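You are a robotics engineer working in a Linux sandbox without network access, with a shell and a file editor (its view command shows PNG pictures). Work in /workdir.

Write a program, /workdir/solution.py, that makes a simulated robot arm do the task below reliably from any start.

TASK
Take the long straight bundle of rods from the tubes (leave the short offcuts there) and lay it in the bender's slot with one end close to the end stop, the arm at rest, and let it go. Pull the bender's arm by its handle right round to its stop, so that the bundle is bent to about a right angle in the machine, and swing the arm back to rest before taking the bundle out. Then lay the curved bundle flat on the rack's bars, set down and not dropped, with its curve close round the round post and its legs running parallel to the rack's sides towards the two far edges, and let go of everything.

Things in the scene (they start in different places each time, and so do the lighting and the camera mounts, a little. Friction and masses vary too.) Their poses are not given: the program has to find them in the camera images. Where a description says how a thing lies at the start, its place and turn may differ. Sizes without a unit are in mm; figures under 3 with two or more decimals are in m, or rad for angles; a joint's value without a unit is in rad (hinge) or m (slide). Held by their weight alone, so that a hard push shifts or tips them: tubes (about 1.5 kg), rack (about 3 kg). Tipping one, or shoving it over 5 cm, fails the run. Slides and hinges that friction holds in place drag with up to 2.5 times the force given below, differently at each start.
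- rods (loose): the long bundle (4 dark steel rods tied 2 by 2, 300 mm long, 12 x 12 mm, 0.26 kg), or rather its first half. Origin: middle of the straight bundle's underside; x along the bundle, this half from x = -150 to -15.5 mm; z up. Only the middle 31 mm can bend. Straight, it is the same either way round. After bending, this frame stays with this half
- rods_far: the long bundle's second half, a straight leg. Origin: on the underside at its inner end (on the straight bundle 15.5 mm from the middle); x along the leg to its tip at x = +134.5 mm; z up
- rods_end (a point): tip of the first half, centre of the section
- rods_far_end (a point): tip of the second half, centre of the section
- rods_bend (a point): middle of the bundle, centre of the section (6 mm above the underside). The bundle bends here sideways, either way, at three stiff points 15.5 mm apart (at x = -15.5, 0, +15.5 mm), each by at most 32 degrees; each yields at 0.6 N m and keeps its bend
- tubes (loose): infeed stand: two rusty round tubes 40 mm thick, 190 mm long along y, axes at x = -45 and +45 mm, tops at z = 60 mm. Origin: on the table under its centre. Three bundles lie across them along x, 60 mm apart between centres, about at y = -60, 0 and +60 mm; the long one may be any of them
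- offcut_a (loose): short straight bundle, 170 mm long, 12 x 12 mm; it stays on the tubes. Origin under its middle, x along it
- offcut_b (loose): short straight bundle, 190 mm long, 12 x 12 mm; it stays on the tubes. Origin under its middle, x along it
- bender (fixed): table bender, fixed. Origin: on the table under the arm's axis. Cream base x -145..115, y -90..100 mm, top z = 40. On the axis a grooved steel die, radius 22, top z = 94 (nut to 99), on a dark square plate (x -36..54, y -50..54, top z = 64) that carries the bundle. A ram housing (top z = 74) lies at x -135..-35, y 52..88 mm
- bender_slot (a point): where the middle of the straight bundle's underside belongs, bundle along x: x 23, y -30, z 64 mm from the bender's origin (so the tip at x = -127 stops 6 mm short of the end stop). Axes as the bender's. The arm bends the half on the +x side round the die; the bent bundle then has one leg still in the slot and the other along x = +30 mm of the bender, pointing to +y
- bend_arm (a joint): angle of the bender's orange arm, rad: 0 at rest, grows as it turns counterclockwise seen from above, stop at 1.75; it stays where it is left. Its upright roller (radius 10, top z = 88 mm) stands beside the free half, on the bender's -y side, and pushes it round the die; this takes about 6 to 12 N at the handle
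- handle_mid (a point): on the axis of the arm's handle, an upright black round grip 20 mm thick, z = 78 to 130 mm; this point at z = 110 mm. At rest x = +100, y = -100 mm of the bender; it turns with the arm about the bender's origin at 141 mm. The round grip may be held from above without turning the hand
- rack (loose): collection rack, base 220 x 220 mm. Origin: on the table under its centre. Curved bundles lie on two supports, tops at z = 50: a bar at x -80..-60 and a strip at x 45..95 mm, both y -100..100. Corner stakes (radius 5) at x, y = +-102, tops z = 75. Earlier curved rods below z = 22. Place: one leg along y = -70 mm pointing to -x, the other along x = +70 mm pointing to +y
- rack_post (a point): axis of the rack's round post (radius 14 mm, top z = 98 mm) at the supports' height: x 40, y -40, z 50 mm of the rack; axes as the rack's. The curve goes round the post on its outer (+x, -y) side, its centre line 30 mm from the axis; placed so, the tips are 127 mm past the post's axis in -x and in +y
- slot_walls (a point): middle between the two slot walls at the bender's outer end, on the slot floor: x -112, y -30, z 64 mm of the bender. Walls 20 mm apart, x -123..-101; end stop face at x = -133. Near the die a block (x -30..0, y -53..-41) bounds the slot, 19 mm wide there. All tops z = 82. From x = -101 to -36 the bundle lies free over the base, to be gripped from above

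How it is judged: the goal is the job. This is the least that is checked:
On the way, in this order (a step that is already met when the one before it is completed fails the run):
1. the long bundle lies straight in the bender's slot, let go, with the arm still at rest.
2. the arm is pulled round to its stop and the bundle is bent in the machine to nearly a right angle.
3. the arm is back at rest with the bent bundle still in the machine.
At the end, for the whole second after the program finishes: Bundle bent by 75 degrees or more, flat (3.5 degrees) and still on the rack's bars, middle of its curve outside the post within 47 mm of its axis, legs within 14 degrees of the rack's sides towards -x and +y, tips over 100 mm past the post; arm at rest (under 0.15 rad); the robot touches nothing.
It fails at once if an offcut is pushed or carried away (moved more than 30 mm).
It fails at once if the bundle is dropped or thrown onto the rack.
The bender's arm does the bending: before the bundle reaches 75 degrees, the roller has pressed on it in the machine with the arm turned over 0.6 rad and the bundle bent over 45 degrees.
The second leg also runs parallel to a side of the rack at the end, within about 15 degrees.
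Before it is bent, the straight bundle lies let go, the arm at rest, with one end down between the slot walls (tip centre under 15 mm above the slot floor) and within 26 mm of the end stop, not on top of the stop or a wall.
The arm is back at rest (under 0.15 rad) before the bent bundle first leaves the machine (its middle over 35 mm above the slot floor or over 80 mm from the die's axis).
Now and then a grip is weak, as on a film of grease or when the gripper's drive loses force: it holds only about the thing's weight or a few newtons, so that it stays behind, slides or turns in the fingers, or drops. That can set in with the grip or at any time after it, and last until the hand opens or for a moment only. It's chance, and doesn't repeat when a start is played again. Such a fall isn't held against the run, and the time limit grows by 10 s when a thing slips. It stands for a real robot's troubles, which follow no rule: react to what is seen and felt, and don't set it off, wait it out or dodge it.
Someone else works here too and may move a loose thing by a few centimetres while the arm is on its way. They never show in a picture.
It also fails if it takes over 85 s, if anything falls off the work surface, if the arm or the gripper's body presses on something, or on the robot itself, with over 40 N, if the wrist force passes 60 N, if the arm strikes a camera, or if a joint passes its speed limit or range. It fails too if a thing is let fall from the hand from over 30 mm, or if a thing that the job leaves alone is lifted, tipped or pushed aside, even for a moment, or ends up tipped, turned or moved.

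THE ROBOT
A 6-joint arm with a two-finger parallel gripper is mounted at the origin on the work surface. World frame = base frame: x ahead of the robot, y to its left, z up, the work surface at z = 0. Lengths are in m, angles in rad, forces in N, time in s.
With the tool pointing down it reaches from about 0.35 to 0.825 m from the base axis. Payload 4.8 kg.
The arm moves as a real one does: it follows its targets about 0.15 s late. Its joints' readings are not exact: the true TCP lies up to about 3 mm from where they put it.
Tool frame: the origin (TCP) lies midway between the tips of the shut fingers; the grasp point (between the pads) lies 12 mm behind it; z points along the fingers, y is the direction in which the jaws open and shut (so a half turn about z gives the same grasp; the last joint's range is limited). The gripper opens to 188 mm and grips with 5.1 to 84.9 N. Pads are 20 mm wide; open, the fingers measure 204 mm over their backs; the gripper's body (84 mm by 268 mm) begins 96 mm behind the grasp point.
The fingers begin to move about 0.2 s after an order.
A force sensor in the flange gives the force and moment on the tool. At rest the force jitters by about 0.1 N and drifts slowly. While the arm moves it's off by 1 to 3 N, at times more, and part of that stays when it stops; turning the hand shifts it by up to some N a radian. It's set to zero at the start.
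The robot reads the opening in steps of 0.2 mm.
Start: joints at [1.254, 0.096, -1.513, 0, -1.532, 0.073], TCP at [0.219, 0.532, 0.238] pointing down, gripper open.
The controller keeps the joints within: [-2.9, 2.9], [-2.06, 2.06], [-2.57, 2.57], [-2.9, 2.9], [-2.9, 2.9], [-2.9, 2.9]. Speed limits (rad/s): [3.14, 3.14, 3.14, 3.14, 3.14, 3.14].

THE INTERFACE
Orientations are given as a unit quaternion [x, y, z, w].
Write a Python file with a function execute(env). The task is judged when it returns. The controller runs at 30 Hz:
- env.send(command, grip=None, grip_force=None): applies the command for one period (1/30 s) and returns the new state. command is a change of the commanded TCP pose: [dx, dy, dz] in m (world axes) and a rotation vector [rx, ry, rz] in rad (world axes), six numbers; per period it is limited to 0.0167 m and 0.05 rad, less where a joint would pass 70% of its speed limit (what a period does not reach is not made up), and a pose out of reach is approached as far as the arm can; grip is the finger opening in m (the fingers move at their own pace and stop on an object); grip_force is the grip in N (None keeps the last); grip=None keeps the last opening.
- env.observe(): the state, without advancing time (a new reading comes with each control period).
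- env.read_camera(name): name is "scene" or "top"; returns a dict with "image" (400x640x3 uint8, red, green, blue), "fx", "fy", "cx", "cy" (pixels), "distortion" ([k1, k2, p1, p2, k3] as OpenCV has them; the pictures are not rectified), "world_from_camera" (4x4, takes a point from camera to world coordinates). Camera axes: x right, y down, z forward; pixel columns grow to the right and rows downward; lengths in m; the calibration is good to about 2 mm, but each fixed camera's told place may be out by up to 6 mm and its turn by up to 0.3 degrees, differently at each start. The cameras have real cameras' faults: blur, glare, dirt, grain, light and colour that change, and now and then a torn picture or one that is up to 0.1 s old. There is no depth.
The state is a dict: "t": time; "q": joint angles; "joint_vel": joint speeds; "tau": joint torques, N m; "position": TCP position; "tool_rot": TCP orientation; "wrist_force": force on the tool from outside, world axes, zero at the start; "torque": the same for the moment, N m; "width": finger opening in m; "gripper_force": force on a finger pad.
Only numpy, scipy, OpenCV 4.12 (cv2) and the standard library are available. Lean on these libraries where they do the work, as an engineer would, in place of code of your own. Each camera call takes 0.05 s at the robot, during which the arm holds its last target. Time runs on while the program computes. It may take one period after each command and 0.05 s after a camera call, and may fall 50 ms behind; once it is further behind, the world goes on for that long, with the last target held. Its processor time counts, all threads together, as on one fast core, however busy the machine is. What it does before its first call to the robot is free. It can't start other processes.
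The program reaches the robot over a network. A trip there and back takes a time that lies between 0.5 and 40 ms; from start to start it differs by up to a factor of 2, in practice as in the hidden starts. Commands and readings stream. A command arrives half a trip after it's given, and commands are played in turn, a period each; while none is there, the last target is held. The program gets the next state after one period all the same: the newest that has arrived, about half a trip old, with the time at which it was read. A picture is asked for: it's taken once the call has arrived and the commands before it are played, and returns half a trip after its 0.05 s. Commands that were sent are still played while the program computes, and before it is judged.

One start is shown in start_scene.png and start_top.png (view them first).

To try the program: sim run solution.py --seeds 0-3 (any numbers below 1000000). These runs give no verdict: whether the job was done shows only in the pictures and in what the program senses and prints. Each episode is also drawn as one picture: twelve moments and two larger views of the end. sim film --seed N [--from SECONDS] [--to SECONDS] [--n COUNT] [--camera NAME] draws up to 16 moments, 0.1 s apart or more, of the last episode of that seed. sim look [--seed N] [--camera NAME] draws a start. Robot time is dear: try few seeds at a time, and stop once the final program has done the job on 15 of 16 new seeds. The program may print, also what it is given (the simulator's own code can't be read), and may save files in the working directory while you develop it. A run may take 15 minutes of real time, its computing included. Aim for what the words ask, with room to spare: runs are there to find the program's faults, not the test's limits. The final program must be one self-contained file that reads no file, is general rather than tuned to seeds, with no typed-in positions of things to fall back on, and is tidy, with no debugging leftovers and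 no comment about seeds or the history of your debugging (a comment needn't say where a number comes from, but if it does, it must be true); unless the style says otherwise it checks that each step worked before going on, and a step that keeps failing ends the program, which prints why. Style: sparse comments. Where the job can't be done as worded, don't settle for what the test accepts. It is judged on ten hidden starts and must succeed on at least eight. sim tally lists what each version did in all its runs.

View /workdir/start_scene.png

View /workdir/start_top.png

```bash
cd /workdir; ls -la; sim --help; sim run --help; sim look --help; sim film --help; nproc; python3 -c "import cv2,scipy,sys;print(cv2.__version__,scipy.__version__,sys.version)"
```

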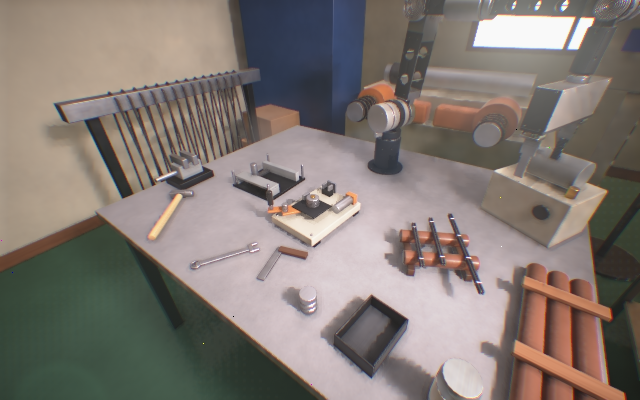

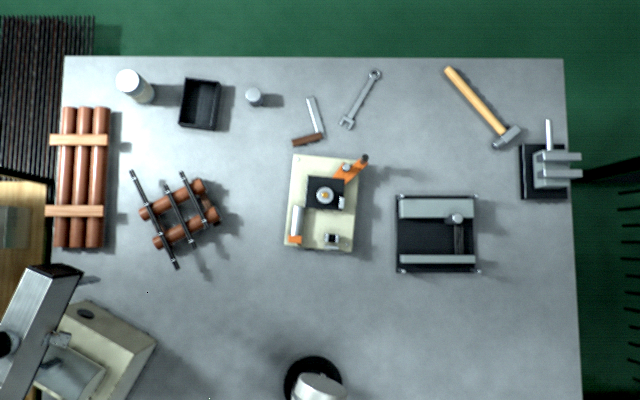

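```text
total 688
drwxr-xr-x  3 agent agent   4096 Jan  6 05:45 .
drwxr-xr-x 23 root  root    4096 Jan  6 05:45 ..
drwxr-xr-x  2 agent agent   4096 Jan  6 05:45 pics
-rw-r--r--  1 agent agent 287279 Jan  1  1970 start_scene.png
-rw-r--r--  1 agent agent 399567 Jan  1  1970 start_top.png
usage: sim [-h] {run,look,film,tally} ...

positional arguments:
  {run,look,film,tally}

options:
  -h, --help            show this help message and exit
usage: sim run [-h] [--seeds SEEDS] [--film] program

positional arguments:
  program

options:
  -h, --help     show this help message and exit
  --seeds SEEDS
  --film
usage: sim look [-h] [--seed SEED] [--camera CAMERA]

options:
  -h, --help       show this help message and exit
  --seed SEED
  --camera CAMERA
usage: sim film [-h] [--seed SEED] [--from START] [--to STOP] [--n N]
                [--camera CAMERA]

options:
  -h, --help       show this help message and exit
  --seed SEED
  --from START
  --to STOP
  --n N
  --camera CAMERA
4
4.12.0 1.16.1 3.13.15 (main, Aug  5 2026, 12:25:43) [GCC 15.3.0]
```

```bash
cd /workdir; mkdir -p data; cat > grab.py <<'E'
import numpy as np, pickle, time, os
def execute(env):
    s=env.observe(); print(s)
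    out=[]
    for i in range(5):
        for n in ("top","scene"):
            c=env.read_camera(n); out.append((n,c))
    for n,c in out[:2]: print(n,{k:v for k,v in c.items() if k!='image'})
    k=len(os.listdir('/workdir/data'))
    pickle.dump(out,open('/workdir/data/g%d_%d.pkl'%(k,os.getpid()),'wb'))
    print(k,env.observe()['t'], [a for a in dir(env) if a[0]!='_'])
E
time sim run grab.py --seeds 0-1; ls data pics; sim look --seed 2 --camera top; sim tally
```

```text
seed 0: ran (1.93 s)
  peaks (forces smoothed over 0.04 s; joint_speed as a share of its limit): {'wrist_N': 0.3, 'joint_speed': 0.01}
  printed:
    {'t': 0.0, 'q': array([ 1.25362779,  0.09896841, -1.51348903, -0.00506717, -1.53339575,
            0.07671536]), 'joint_vel': array([ 0.00181123, -0.00038317, -0.00203668, -0.00149404, -0.00798459,
            0.02676166]), 'tau': array([ 8.25413195e+00, -1.82874696e+01,  1.20428899e+01, -4.49869760e-01,
           -6.52216053e-02,  7.03348726e-03]), 'position': array([0.22023573, 0.53063198, 0.23705085]), 'tool_rot': array([ 8.31738456e-01,  5.55157810e-01, -1.13625046e-04,  3.30667690e-03]), 'wrist_force': array([0., 0., 0.]), 'torque': array([-7.07645476e-05, -9.95679792e-04,  6.02297061e-04]), 'gripper_force': 8.019078075885773, 'width': 0.188078}
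    top {'fx': 429.12, 'fy': 429.12, 'cx': 319.39, 'cy': 197.935, 'distortion': array([0., 0., 0., 0., 0.]), 'world_from_camera': array([[-0.00734047, -0.99417027,  0.10757137,  0.38104282],
           [-0.99997114,  0.00708731, -0.00273546, -0.01225854],
           [ 0.00195712, -0.10758835, -0.9941936 ,  1.23386782],
           [ 0.        ,  0.        ,  0.        ,  1.        ]])}
    scene {'fx': 276.77777777777777, 'fy': 276.77777777777777, 'cx': 319.5, 'cy': 199.5, 'distortion': array([0.0016, 0.    , 0.    , 0.    , 0.    ]), 'world_from_camera': array([[-0.58560321,  0.44342172, -0.67856176,  1.13875101],
           [ 0.81055469,  0.32896454, -0.48454456,  0.4625332 ],
           [ 0.00836518, -0.83376226, -0.55206024,  0.60995001],
           [ 0.        ,  0.        ,  0.        ,  1.        ]])}
    1 0.625 ['PlanningError', 'observe', 'read_camera', 'send']
seed 1: ran (1.94 s)
  peaks (forces smoothed over 0.04 s; joint_speed as a share of its limit): {'wrist_N': 0.3, 'joint_speed': 0.01}
  printed:
    {'t': 0.0, 'q': array([ 1.25364886,  0.09898835, -1.51351992, -0.00508998, -1.53340278,
            0.07682007]), 'joint_vel': array([ 0.00060277,  0.00028698, -0.00121629, -0.00071152, -0.00522975,
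            0.02824579]), 'tau': array([ 8.25845758e+00, -1.83102716e+01,  1.20514660e+01, -4.46902924e-01,
           -4.59753863e-02,  1.63025365e-02]), 'position': array([0.22022793, 0.53061997, 0.23702417]), 'tool_rot': array([ 8.31761312e-01,  5.55123402e-01, -1.29142905e-04,  3.33350393e-03]), 'wrist_force': array([0., 0., 0.]), 'torque': array([0.0115405 , 0.00769322, 0.00434859]), 'gripper_force': 8.017230927944183, 'width': 0.188078}
    top {'fx': 429.12, 'fy': 429.12, 'cx': 319.39, 'cy': 197.935, 'distortion': array([0., 0., 0., 0., 0.]), 'world_from_camera': array([[-2.00642942e-02, -9.92948723e-01,  1.16834318e-01,
             3.63536802e-01],
           [-9.99793781e-01,  2.02930024e-02,  7.68218549e-04,
            -1.68599595e-03],
           [-3.13372072e-03, -1.16794811e-01, -9.93151122e-01,
             1.25492722e+00],
           [ 0.00000000e+00,  0.00000000e+00,  0.00000000e+00,
             1.00000000e+00]])}
    scene {'fx': 276.77777777777777, 'fy': 276.77777777777777, 'cx': 319.5, 'cy': 199.5, 'distortion': array([0.0016, 0.    , 0.    , 0.    , 0.    ]), 'world_from_camera': array([[-0.55802322,  0.44144792, -0.70266195,  1.14154443],
           [ 0.82979305,  0.30431284, -0.46780037,  0.44111944],
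           [ 0.00731955, -0.84410747, -0.53612405,  0.57157543],
           [ 0.        ,  0.        ,  0.        ,  1.        ]])}
    0 0.6333 ['PlanningError', 'observe', 'read_camera', 'send']
2 run
data:
g0_869.pkl
g1_870.pkl

pics:
picture: /workdir/pics/look_1.png
version 1, grab.py: 2 runs, on seeds 0-1; peak wrist force 0 N, highest fall 0 mm, largest shift of a thing to be left alone 0 mm
The program as it stands hasn't run.

real	0m11.985s
user	0m0.057s
sys	0m0.005s
```

```bash
cd /workdir; sed -i 's/^    s=env.observe(); print(s)//; s/^    for n,c in out\[:2\].*//' grab.py; sim run grab.py --seeds 2-11 | grep -v peaks | paste - - - ; ls data pics; cat > up.py <<'E'
import pickle,glob,cv2,numpy as np
fs=sorted(glob.glob('data/g*.pkl'))
T=[];S=[]
for f in fs:
    d=pickle.load(open(f,'rb'))
    T.append(d[0][1]['image']);S.append(d[1][1]['image'])
def grid(L,c): return np.vstack([np.hstack(L[i:i+c]) for i in range(0,len(L),c)])[...,::-1]
cv2.imwrite('tops.png',grid(T,3));cv2.imwrite('scenes.png',grid(S,3));print(fs)
E
python3 up.py
```

View /workdir/tops.png

View /workdir/scenes.png

```text
seed 2: ran (1.93 s)	  printed:	    2 0.625 ['PlanningError', 'observe', 'read_camera', 'send']
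seed 3: ran (1.92 s)	  printed:	    4 0.6167 ['PlanningError', 'observe', 'read_camera', 'send']
seed 4: ran (1.96 s)	  printed:	    5 0.65 ['PlanningError', 'observe', 'read_camera', 'send']
seed 5: ran (1.94 s)	  printed:	    3 0.6333 ['PlanningError', 'observe', 'read_camera', 'send']
seed 6: ran (1.89 s)	  printed:	    6 0.5917 ['PlanningError', 'observe', 'read_camera', 'send']
seed 7: ran (1.89 s)	  printed:	    8 0.5917 ['PlanningError', 'observe', 'read_camera', 'send']
seed 8: ran (1.91 s)	  printed:	    7 0.6083 ['PlanningError', 'observe', 'read_camera', 'send']
seed 9: ran (1.97 s)	  printed:	    9 0.6583 ['PlanningError', 'observe', 'read_camera', 'send']
seed 10: ran (1.91 s)	  printed:	    10 0.6083 ['PlanningError', 'observe', 'read_camera', 'send']
seed 11: ran (1.91 s)	  printed:	    11 0.6083 ['PlanningError', 'observe', 'read_camera', 'send']
10 run		
data:
g0_869.pkl
g10_6007.pkl
g11_6308.pkl
g1_870.pkl
g2_2069.pkl
g3_2070.pkl
g4_2067.pkl
g5_2068.pkl
g6_4020.pkl
g7_4145.pkl
g8_4142.pkl
g9_4148.pkl

pics:
look_1.png
['data/g0_869.pkl', 'data/g10_6007.pkl', 'data/g11_6308.pkl', 'data/g1_870.pkl', 'data/g2_2069.pkl', 'data/g3_2070.pkl', 'data/g4_2067.pkl', 'data/g5_2068.pkl', 'data/g6_4020.pkl', 'data/g7_4145.pkl', 'data/g8_4142.pkl', 'data/g9_4148.pkl']
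```

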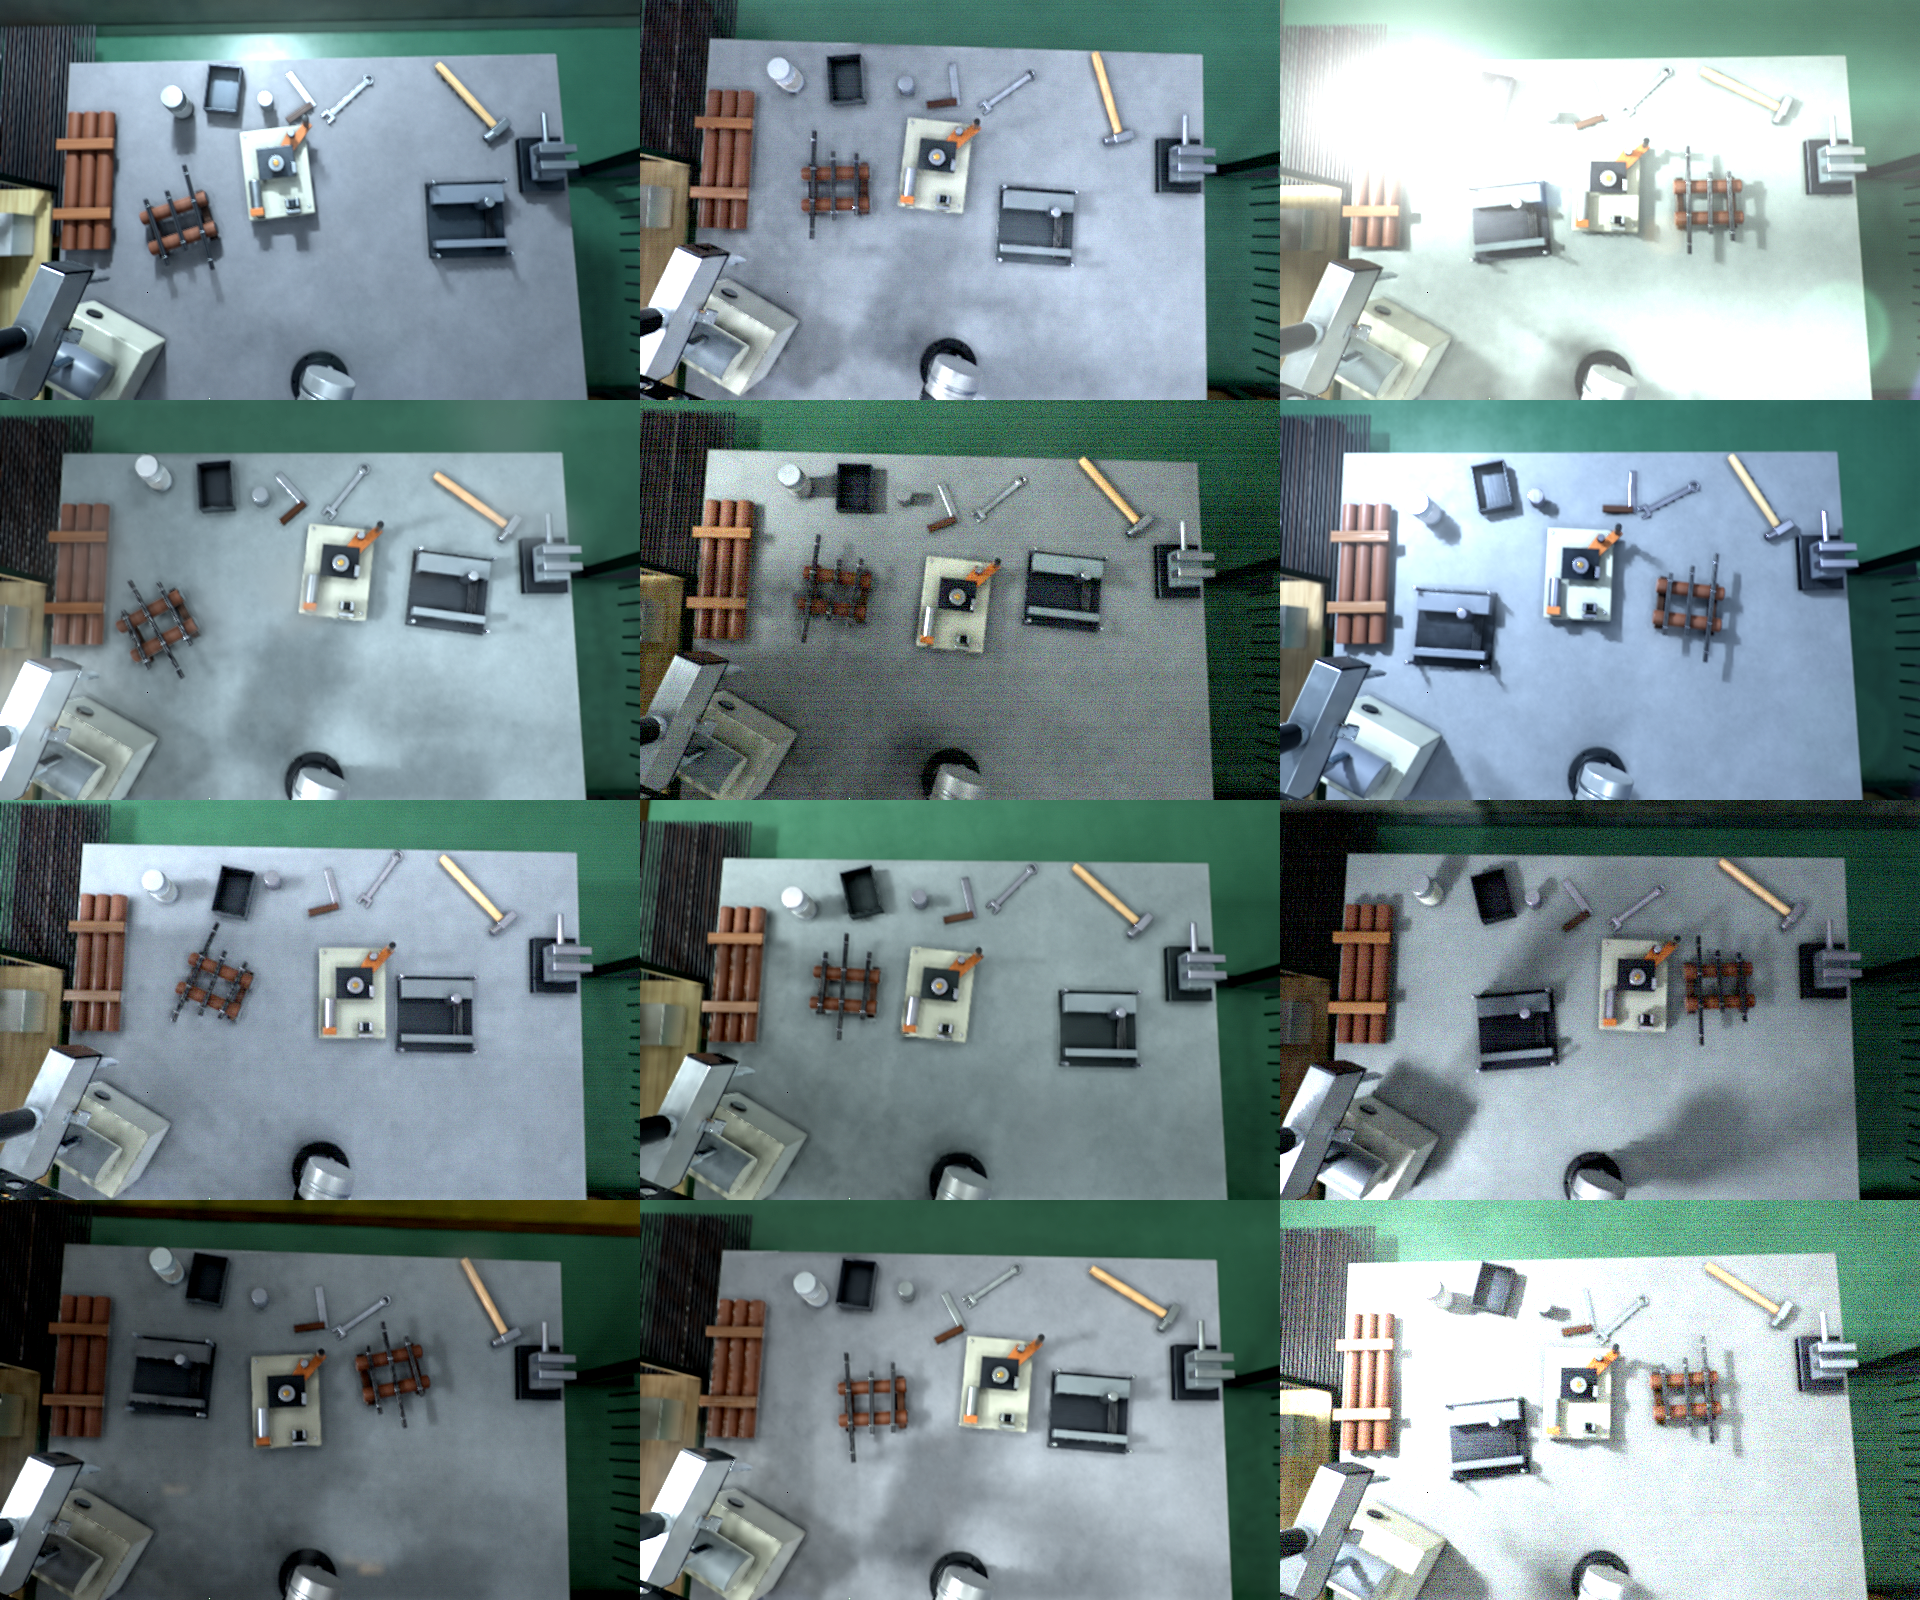

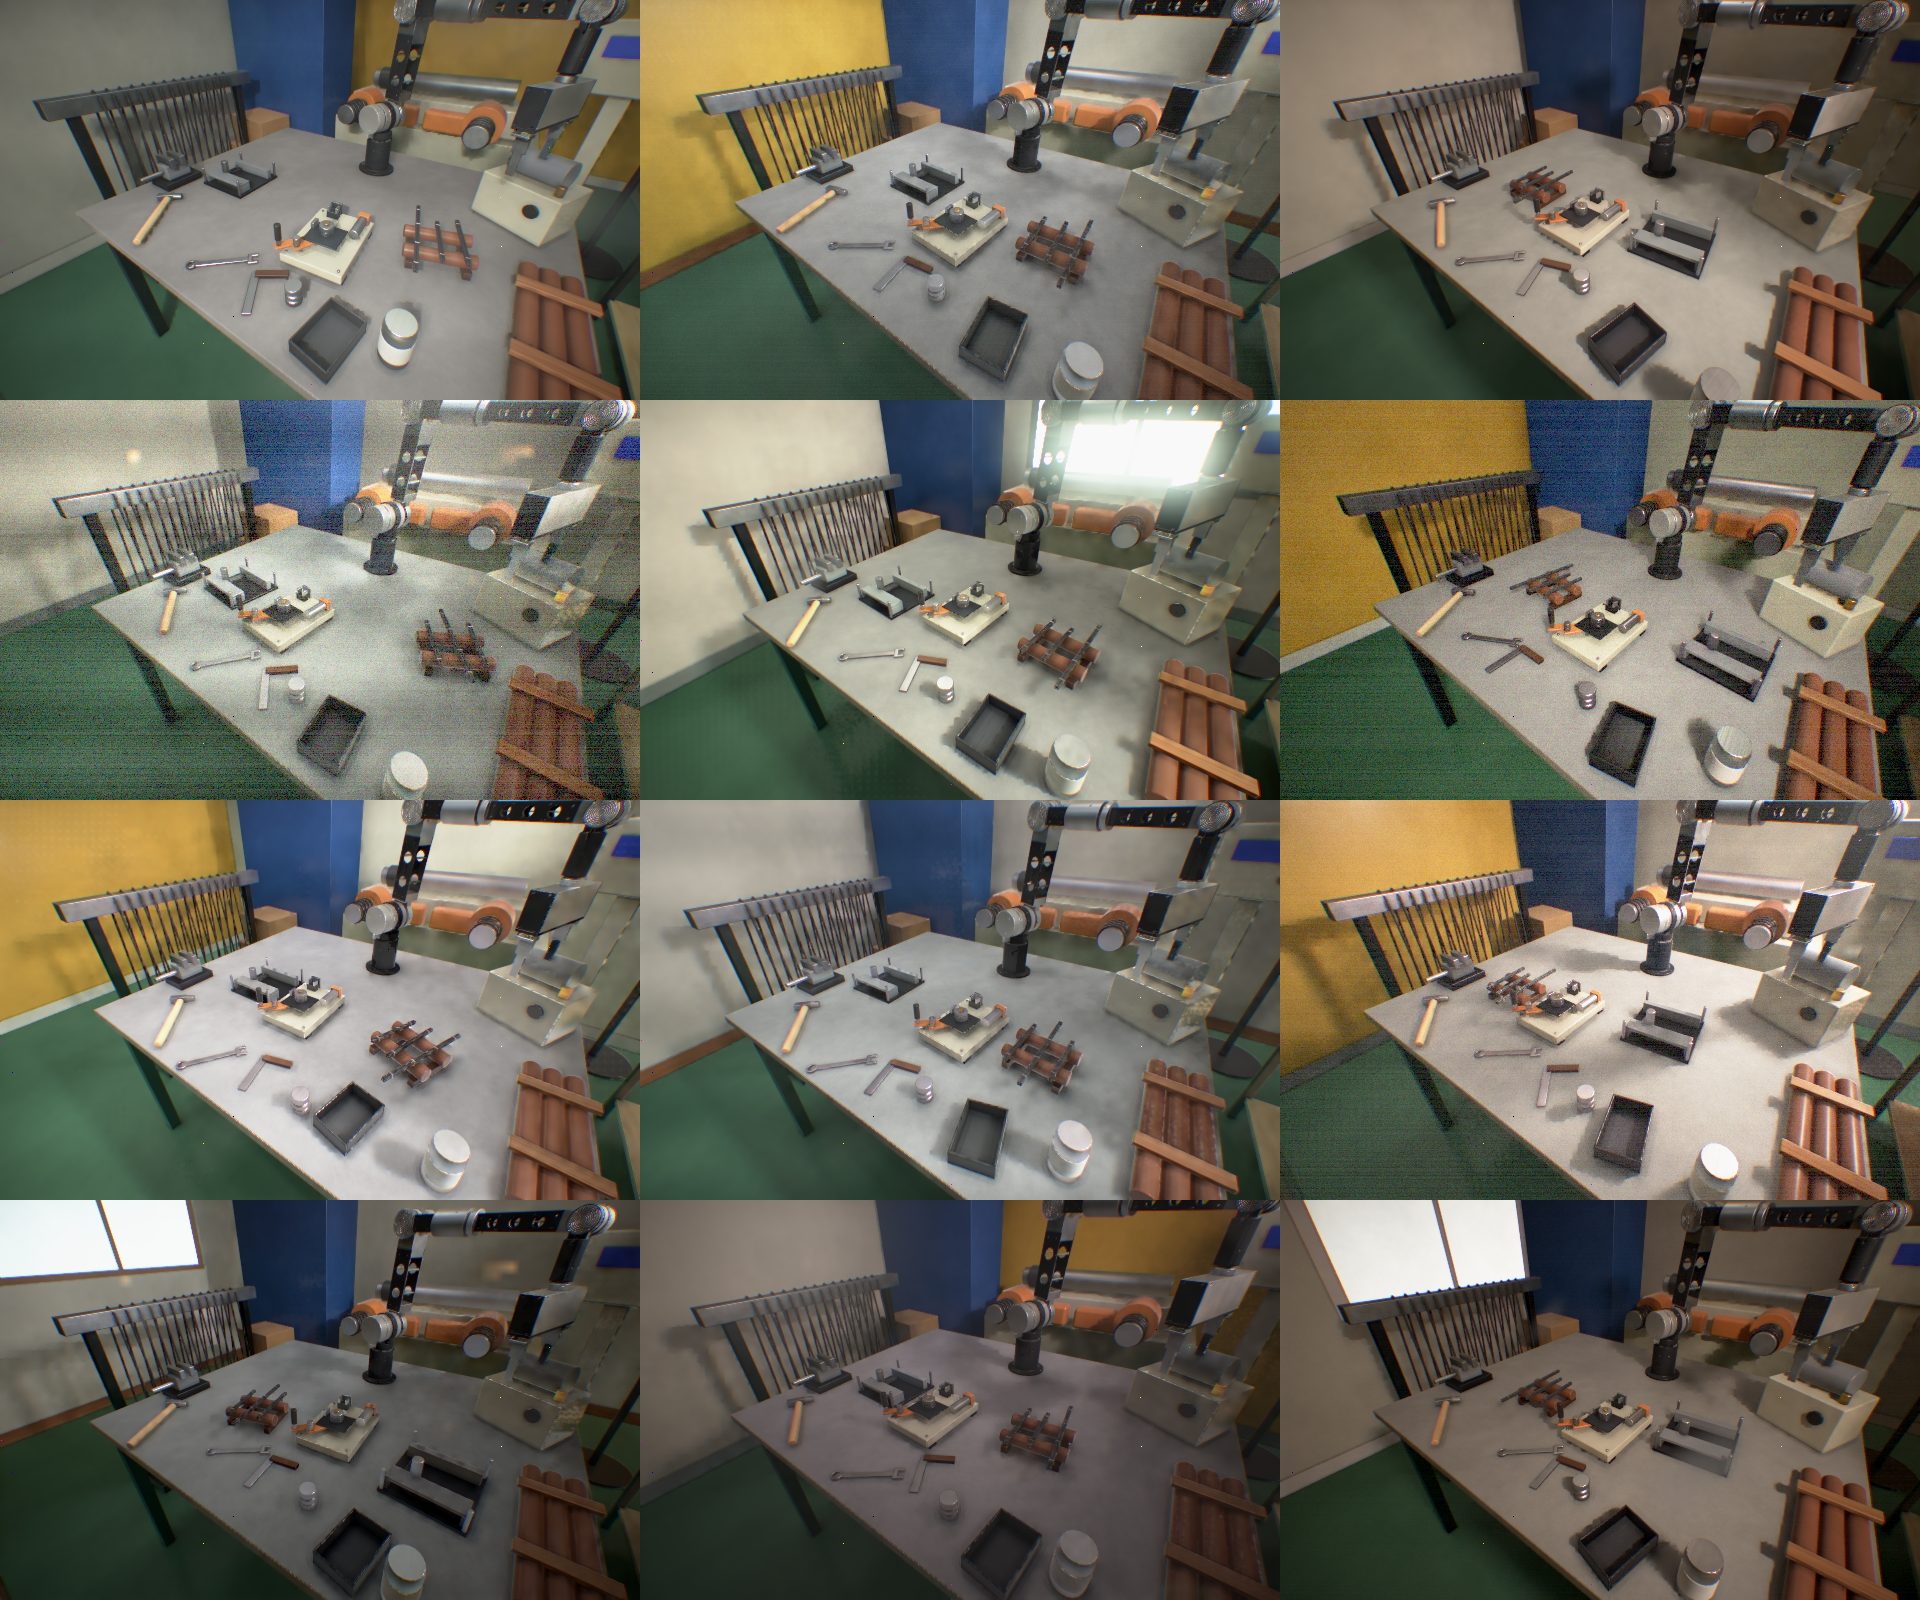

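```bash
cd /workdir; cat > common.py <<'E'
import pickle,glob,cv2,numpy as np
def load(k):
    d=pickle.load(open(glob.glob('data/g%d_*.pkl'%k)[0],'rb'))
    r={}
    for n in('top','scene'):
        L=[c for m,c in d if m==n]; c=dict(L[0]); c['frames']=[x['image'] for x in L]; c['image']=np.median(c['frames'],0).astype(np.uint8); r[n]=c
    return r
E
python3 - <<'E'
from common import *
def crop(k,n,x0,y0,w,h,s): return cv2.resize(load(k)[n]['image'][y0:y0+h,x0:x0+w],None,fx=s,fy=s,interpolation=cv2.INTER_CUBIC)[...,::-1]
cv2.imwrite('a.png',np.vstack([crop(4,'top',160,110,330,160,6),crop(8,'top',140,110,330,160,6)[:0],crop(5,'top',160,110,330,160,6)]))
cv2.imwrite('b.png',np.vstack([crop(4,'scene',200,140,280,150,7),crop(8,'scene',200,160,280,150,7)]))
for k in (2,10,11):
  c=load(k)['top'];print([f.mean().round(1) for f in c['frames']])
E
```

View /workdir/a.png

View /workdir/b.png

```text
[np.float64(96.5), np.float64(96.8), np.float64(96.6), np.float64(96.5), np.float64(96.4)]
[np.float64(139.2), np.float64(139.0), np.float64(139.2), np.float64(139.1), np.float64(139.2)]
[np.float64(206.5), np.float64(205.7), np.float64(205.4), np.float64(206.1), np.float64(205.9)]
```

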